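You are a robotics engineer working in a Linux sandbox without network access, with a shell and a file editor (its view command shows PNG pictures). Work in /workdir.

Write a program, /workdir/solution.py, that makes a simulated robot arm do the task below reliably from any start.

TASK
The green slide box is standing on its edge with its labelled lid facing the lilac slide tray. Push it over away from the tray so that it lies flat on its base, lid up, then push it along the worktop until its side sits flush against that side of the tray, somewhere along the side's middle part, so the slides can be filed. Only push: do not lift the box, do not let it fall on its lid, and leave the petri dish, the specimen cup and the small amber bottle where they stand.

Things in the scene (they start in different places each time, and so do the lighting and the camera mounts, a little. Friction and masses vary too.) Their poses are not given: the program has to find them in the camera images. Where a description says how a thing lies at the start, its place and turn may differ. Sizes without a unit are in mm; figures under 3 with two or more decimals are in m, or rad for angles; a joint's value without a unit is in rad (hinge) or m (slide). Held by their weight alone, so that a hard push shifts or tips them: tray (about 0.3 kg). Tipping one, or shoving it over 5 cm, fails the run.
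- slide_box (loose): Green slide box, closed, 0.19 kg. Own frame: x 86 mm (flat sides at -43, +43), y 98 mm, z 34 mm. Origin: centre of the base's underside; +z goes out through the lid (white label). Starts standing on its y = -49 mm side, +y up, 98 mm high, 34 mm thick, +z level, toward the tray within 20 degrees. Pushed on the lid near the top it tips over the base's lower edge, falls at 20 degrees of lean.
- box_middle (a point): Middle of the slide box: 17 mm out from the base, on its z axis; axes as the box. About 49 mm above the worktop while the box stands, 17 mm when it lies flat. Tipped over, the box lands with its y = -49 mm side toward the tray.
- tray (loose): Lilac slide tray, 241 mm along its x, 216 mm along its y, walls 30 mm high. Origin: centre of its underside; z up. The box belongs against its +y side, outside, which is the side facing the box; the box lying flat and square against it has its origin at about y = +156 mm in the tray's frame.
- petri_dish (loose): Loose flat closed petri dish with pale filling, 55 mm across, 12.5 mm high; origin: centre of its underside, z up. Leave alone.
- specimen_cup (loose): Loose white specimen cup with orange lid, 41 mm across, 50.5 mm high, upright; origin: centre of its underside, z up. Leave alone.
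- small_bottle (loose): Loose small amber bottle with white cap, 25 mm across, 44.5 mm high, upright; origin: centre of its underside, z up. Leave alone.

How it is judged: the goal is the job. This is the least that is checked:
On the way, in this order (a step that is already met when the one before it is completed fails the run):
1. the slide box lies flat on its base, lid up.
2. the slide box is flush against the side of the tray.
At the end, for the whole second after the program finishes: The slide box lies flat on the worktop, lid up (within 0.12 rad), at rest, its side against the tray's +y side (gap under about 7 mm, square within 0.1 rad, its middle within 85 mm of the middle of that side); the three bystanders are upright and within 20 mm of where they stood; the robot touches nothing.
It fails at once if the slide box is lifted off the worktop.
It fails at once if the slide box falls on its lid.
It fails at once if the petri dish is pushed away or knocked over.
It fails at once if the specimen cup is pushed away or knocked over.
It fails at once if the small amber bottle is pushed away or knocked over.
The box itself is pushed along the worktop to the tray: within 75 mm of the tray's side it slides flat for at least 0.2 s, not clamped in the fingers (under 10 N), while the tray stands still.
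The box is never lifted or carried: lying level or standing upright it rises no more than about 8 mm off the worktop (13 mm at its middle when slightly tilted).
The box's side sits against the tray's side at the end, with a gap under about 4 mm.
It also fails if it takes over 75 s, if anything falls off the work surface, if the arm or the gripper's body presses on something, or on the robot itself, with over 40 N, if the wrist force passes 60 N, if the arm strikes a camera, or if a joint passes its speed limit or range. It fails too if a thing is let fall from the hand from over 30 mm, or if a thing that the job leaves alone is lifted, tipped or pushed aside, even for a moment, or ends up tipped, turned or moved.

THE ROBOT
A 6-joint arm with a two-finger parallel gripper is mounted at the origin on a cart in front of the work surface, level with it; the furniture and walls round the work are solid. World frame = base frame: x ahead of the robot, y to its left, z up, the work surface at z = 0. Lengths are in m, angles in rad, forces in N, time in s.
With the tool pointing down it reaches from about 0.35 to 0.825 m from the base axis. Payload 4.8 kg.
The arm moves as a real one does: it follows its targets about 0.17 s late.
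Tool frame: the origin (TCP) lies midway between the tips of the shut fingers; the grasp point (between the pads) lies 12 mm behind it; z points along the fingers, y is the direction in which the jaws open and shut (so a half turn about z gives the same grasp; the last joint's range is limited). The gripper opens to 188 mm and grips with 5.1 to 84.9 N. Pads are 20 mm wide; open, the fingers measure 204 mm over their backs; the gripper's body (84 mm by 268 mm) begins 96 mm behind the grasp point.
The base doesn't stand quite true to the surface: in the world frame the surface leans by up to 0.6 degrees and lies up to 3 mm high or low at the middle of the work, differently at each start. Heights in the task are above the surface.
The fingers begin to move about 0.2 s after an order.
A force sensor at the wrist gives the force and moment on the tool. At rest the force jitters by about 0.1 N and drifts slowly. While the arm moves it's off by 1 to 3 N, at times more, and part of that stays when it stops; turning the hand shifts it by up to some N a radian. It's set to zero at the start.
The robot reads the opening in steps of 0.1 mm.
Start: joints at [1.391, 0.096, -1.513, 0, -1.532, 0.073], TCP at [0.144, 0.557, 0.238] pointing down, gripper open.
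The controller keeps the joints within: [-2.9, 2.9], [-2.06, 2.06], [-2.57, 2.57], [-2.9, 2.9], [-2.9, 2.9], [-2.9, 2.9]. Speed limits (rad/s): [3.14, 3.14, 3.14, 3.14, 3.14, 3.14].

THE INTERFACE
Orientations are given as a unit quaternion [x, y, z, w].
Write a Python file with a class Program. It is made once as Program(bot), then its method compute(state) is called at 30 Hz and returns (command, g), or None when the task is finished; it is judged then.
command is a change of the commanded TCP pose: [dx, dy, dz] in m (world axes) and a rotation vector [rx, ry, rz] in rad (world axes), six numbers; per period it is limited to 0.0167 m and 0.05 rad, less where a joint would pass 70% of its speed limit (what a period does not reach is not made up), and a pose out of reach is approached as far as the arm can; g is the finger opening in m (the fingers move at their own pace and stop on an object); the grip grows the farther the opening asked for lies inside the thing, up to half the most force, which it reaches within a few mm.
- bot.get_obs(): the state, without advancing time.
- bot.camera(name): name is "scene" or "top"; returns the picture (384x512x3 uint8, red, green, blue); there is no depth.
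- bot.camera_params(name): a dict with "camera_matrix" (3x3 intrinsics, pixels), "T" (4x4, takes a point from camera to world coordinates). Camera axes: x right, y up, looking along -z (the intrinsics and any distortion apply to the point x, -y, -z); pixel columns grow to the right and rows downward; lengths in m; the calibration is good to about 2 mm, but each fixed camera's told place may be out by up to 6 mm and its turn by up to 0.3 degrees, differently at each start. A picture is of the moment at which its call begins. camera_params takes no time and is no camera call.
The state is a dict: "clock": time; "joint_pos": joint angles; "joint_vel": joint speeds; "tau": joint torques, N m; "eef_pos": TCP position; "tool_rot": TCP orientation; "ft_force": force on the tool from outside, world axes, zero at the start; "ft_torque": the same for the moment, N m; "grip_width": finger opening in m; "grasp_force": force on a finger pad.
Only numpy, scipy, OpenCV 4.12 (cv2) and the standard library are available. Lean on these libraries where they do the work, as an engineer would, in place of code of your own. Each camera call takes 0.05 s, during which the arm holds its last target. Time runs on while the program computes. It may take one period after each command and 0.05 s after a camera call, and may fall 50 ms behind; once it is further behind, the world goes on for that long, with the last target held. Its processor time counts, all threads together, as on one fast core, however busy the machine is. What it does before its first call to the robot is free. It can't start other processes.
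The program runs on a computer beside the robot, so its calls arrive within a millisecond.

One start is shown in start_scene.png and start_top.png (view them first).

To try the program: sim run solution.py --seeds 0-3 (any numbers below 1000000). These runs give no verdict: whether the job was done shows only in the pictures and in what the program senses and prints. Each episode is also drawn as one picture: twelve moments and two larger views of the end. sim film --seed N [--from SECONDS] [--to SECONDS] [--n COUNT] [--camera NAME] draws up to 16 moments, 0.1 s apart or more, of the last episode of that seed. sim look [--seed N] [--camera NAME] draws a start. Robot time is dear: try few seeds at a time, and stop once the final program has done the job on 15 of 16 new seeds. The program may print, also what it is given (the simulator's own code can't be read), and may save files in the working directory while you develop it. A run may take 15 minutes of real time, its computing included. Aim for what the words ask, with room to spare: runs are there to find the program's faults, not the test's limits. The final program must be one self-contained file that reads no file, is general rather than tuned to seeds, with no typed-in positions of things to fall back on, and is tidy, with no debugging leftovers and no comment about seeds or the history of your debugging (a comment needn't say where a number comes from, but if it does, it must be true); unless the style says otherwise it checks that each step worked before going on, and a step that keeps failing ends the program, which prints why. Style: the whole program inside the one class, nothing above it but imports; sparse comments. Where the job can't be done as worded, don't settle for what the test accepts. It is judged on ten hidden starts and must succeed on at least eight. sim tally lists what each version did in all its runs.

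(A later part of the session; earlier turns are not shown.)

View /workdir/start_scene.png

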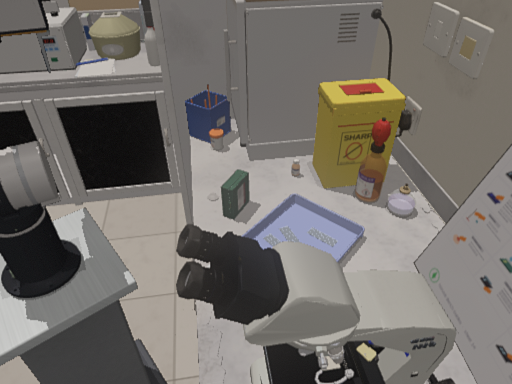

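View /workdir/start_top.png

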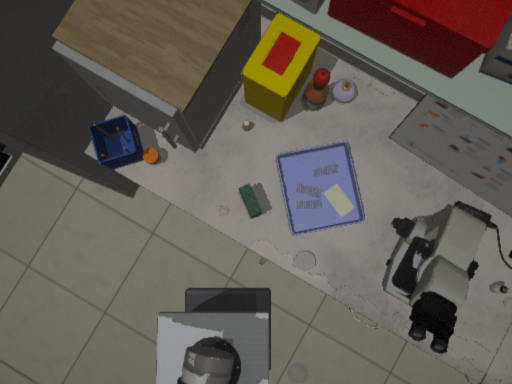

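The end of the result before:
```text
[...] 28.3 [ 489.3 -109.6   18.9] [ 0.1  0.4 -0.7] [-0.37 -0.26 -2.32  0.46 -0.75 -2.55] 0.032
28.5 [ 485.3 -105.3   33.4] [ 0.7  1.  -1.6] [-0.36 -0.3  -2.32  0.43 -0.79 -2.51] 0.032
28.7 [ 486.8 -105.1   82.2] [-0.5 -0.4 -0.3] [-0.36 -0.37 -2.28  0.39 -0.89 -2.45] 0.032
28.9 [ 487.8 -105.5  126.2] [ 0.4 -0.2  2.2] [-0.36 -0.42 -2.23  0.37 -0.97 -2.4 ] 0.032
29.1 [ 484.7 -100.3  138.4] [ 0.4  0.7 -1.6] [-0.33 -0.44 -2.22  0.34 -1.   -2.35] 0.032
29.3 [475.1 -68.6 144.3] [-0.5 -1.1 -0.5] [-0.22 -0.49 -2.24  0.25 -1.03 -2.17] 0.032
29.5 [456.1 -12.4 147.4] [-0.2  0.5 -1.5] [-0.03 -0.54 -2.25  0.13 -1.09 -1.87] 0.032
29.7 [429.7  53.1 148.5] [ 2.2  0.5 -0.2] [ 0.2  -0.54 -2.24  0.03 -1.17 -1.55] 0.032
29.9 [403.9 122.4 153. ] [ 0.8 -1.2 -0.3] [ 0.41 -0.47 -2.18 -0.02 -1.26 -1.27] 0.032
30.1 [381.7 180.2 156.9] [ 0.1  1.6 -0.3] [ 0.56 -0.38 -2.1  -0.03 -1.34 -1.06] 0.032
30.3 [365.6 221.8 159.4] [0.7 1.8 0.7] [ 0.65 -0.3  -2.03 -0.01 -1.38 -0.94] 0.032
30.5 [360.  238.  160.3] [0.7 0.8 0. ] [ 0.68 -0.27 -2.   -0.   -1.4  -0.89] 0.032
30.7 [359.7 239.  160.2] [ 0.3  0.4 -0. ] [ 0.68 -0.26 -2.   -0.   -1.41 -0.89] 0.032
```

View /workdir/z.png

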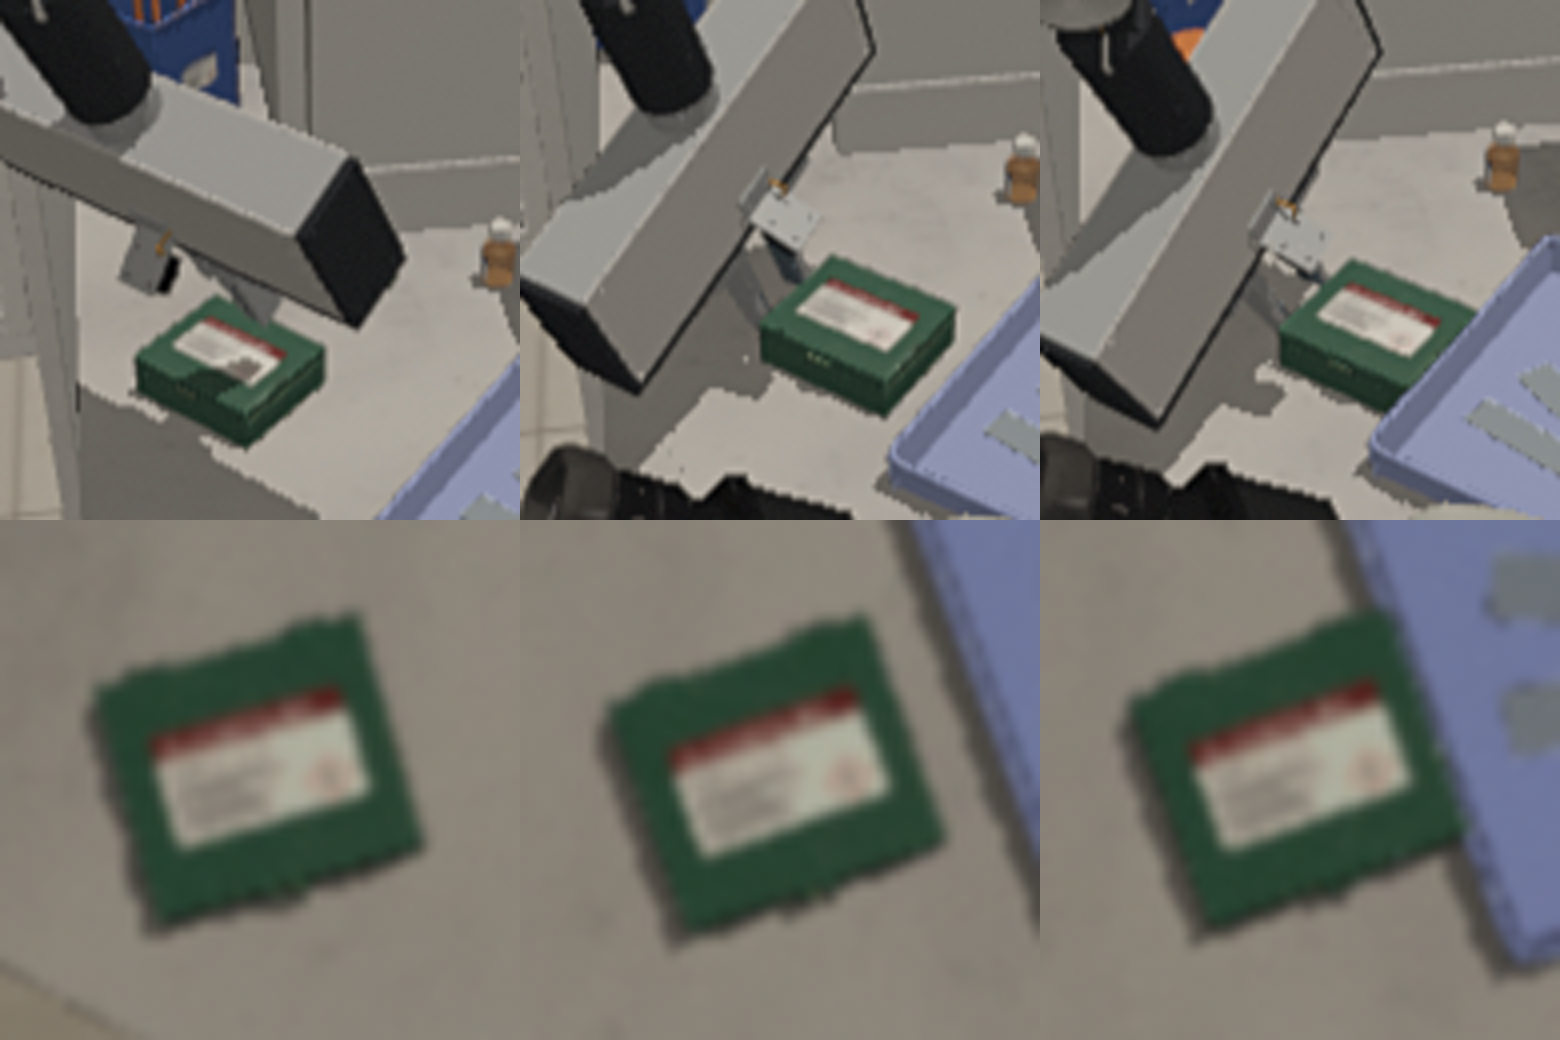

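```bash
cd /workdir; cat > fk.py <<'E'
import pickle,glob,numpy as np
from scipy.optimize import least_squares
from scipy.spatial.transform import Rotation as R
d=pickle.load(open(sorted(glob.glob('data/r*'))[0],'rb'))
Q=np.array([l[0]['joint_pos'] for l in d['log']]);P=np.array([l[0]['eef_pos'] for l in d['log']]);Z=R.from_quat([l[0]['tool_rot'] for l in d['log']]).apply([0,0,1])
def f(p):
    a=Q[:,1];b=Q[:,1]-Q[:,2]
    r=p[1]*np.sin(a)+p[2]*np.sin(b)+p[4]*np.cos(b)+p[5];z=p[0]+p[1]*np.cos(a)+p[2]*np.cos(b)-p[4]*np.sin(b)
    return (np.c_[r*np.cos(Q[:,0]),r*np.sin(Q[:,0]),z]+p[3]*Z-P).ravel()
s=least_squares(f,[.2,.4,.5,.3,0,0]);p=s.x;print(p.round(4),np.abs(s.fun).max())
def j3(tcp,yaw,lean):
    w=tcp+p[3]*np.array([-np.sin(lean)*np.cos(yaw),-np.sin(lean)*np.sin(yaw),np.cos(lean)])
    D2=(np.hypot(*w[:2])-p[5])**2+(w[2]-p[0])**2
    return np.arccos((D2-p[1]**2-p[2]**2)/(2*p[1]*p[2]))
S=np.load('surv.npy')
for r0,k,lo in((.37,.28,0),(.39,.25,0),(.40,.22,-.15),(.41,.2,-.2)):
    out=[]
    for s in S:
        n=np.array([-np.sin(s[2]),np.cos(s[2])]);c=s[:2]+.068*n;t=c+.08*n
        lean=np.clip((np.linalg.norm(t)-r0)/k,lo,.5)
        out.append([max(j3(np.r_[t-n*a,z],s[2],lean) for z in(.015,.14) for a in (0,.06)),np.linalg.norm(t),lean,s[6]])
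    out=np.array(out);print(r0,k,out[np.argsort(-out[:,0])[:4]].round(2).tolist())
E
python3 fk.py; sim film --seed 1 --from 20.6 --to 21.4 --n 2 --camera scene
python3 -c "
import pickle,glob,cv2
d=pickle.load(open(sorted(glob.glob('data/r*'))[0],'rb'))
import numpy as np
cv2.imwrite('z.png',np.hstack([cv2.resize(d['ims'][i][1][0][30:150,70:190,::-1],None,fx=6,fy=6,interpolation=cv2.INTER_CUBIC) for i in (1,2)]))"
```

View /workdir/z.png

```text
[ 0.1163  0.3128  0.5207  0.2329 -0.0575  0.0082] 0.04782292046864686
0.37 0.28 [[2.42, 0.34, 0.0, 149.0], [2.32, 0.47, 0.34, 164.0], [2.31, 0.38, 0.02, 126.0], [2.31, 0.42, 0.19, 156.0]]
0.39 0.25 [[2.42, 0.34, 0.0, 149.0], [2.3, 0.38, 0.0, 126.0], [2.29, 0.38, 0.0, 165.0], [2.29, 0.47, 0.3, 164.0]]
0.4 0.22 [[2.34, 0.34, -0.15, 149.0], [2.29, 0.47, 0.3, 164.0], [2.26, 0.51, 0.49, 112.0], [2.25, 0.51, 0.48, 117.0]]
0.41 0.2 [[2.31, 0.34, -0.2, 149.0], [2.28, 0.47, 0.28, 164.0], [2.26, 0.51, 0.49, 112.0], [2.25, 0.51, 0.5, 140.0]]
picture: /workdir/pics/part_0_1.png
Traceback (most recent call last):
  File "<string>", line 5, in <module>
    cv2.imwrite('z.png',np.hstack([cv2.resize(d['ims'][i][1][0][30:150,70:190,::-1],None,fx=6,fy=6,interpolation=cv2.INTER_CUBIC) for i in (1,2)]))
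                                              ~~~~~~~~~~~~~~~~~^^^^^^^^^^^^^^^^^^^^
IndexError: too many indices for array: array is 2-dimensional, but 3 were indexed
```

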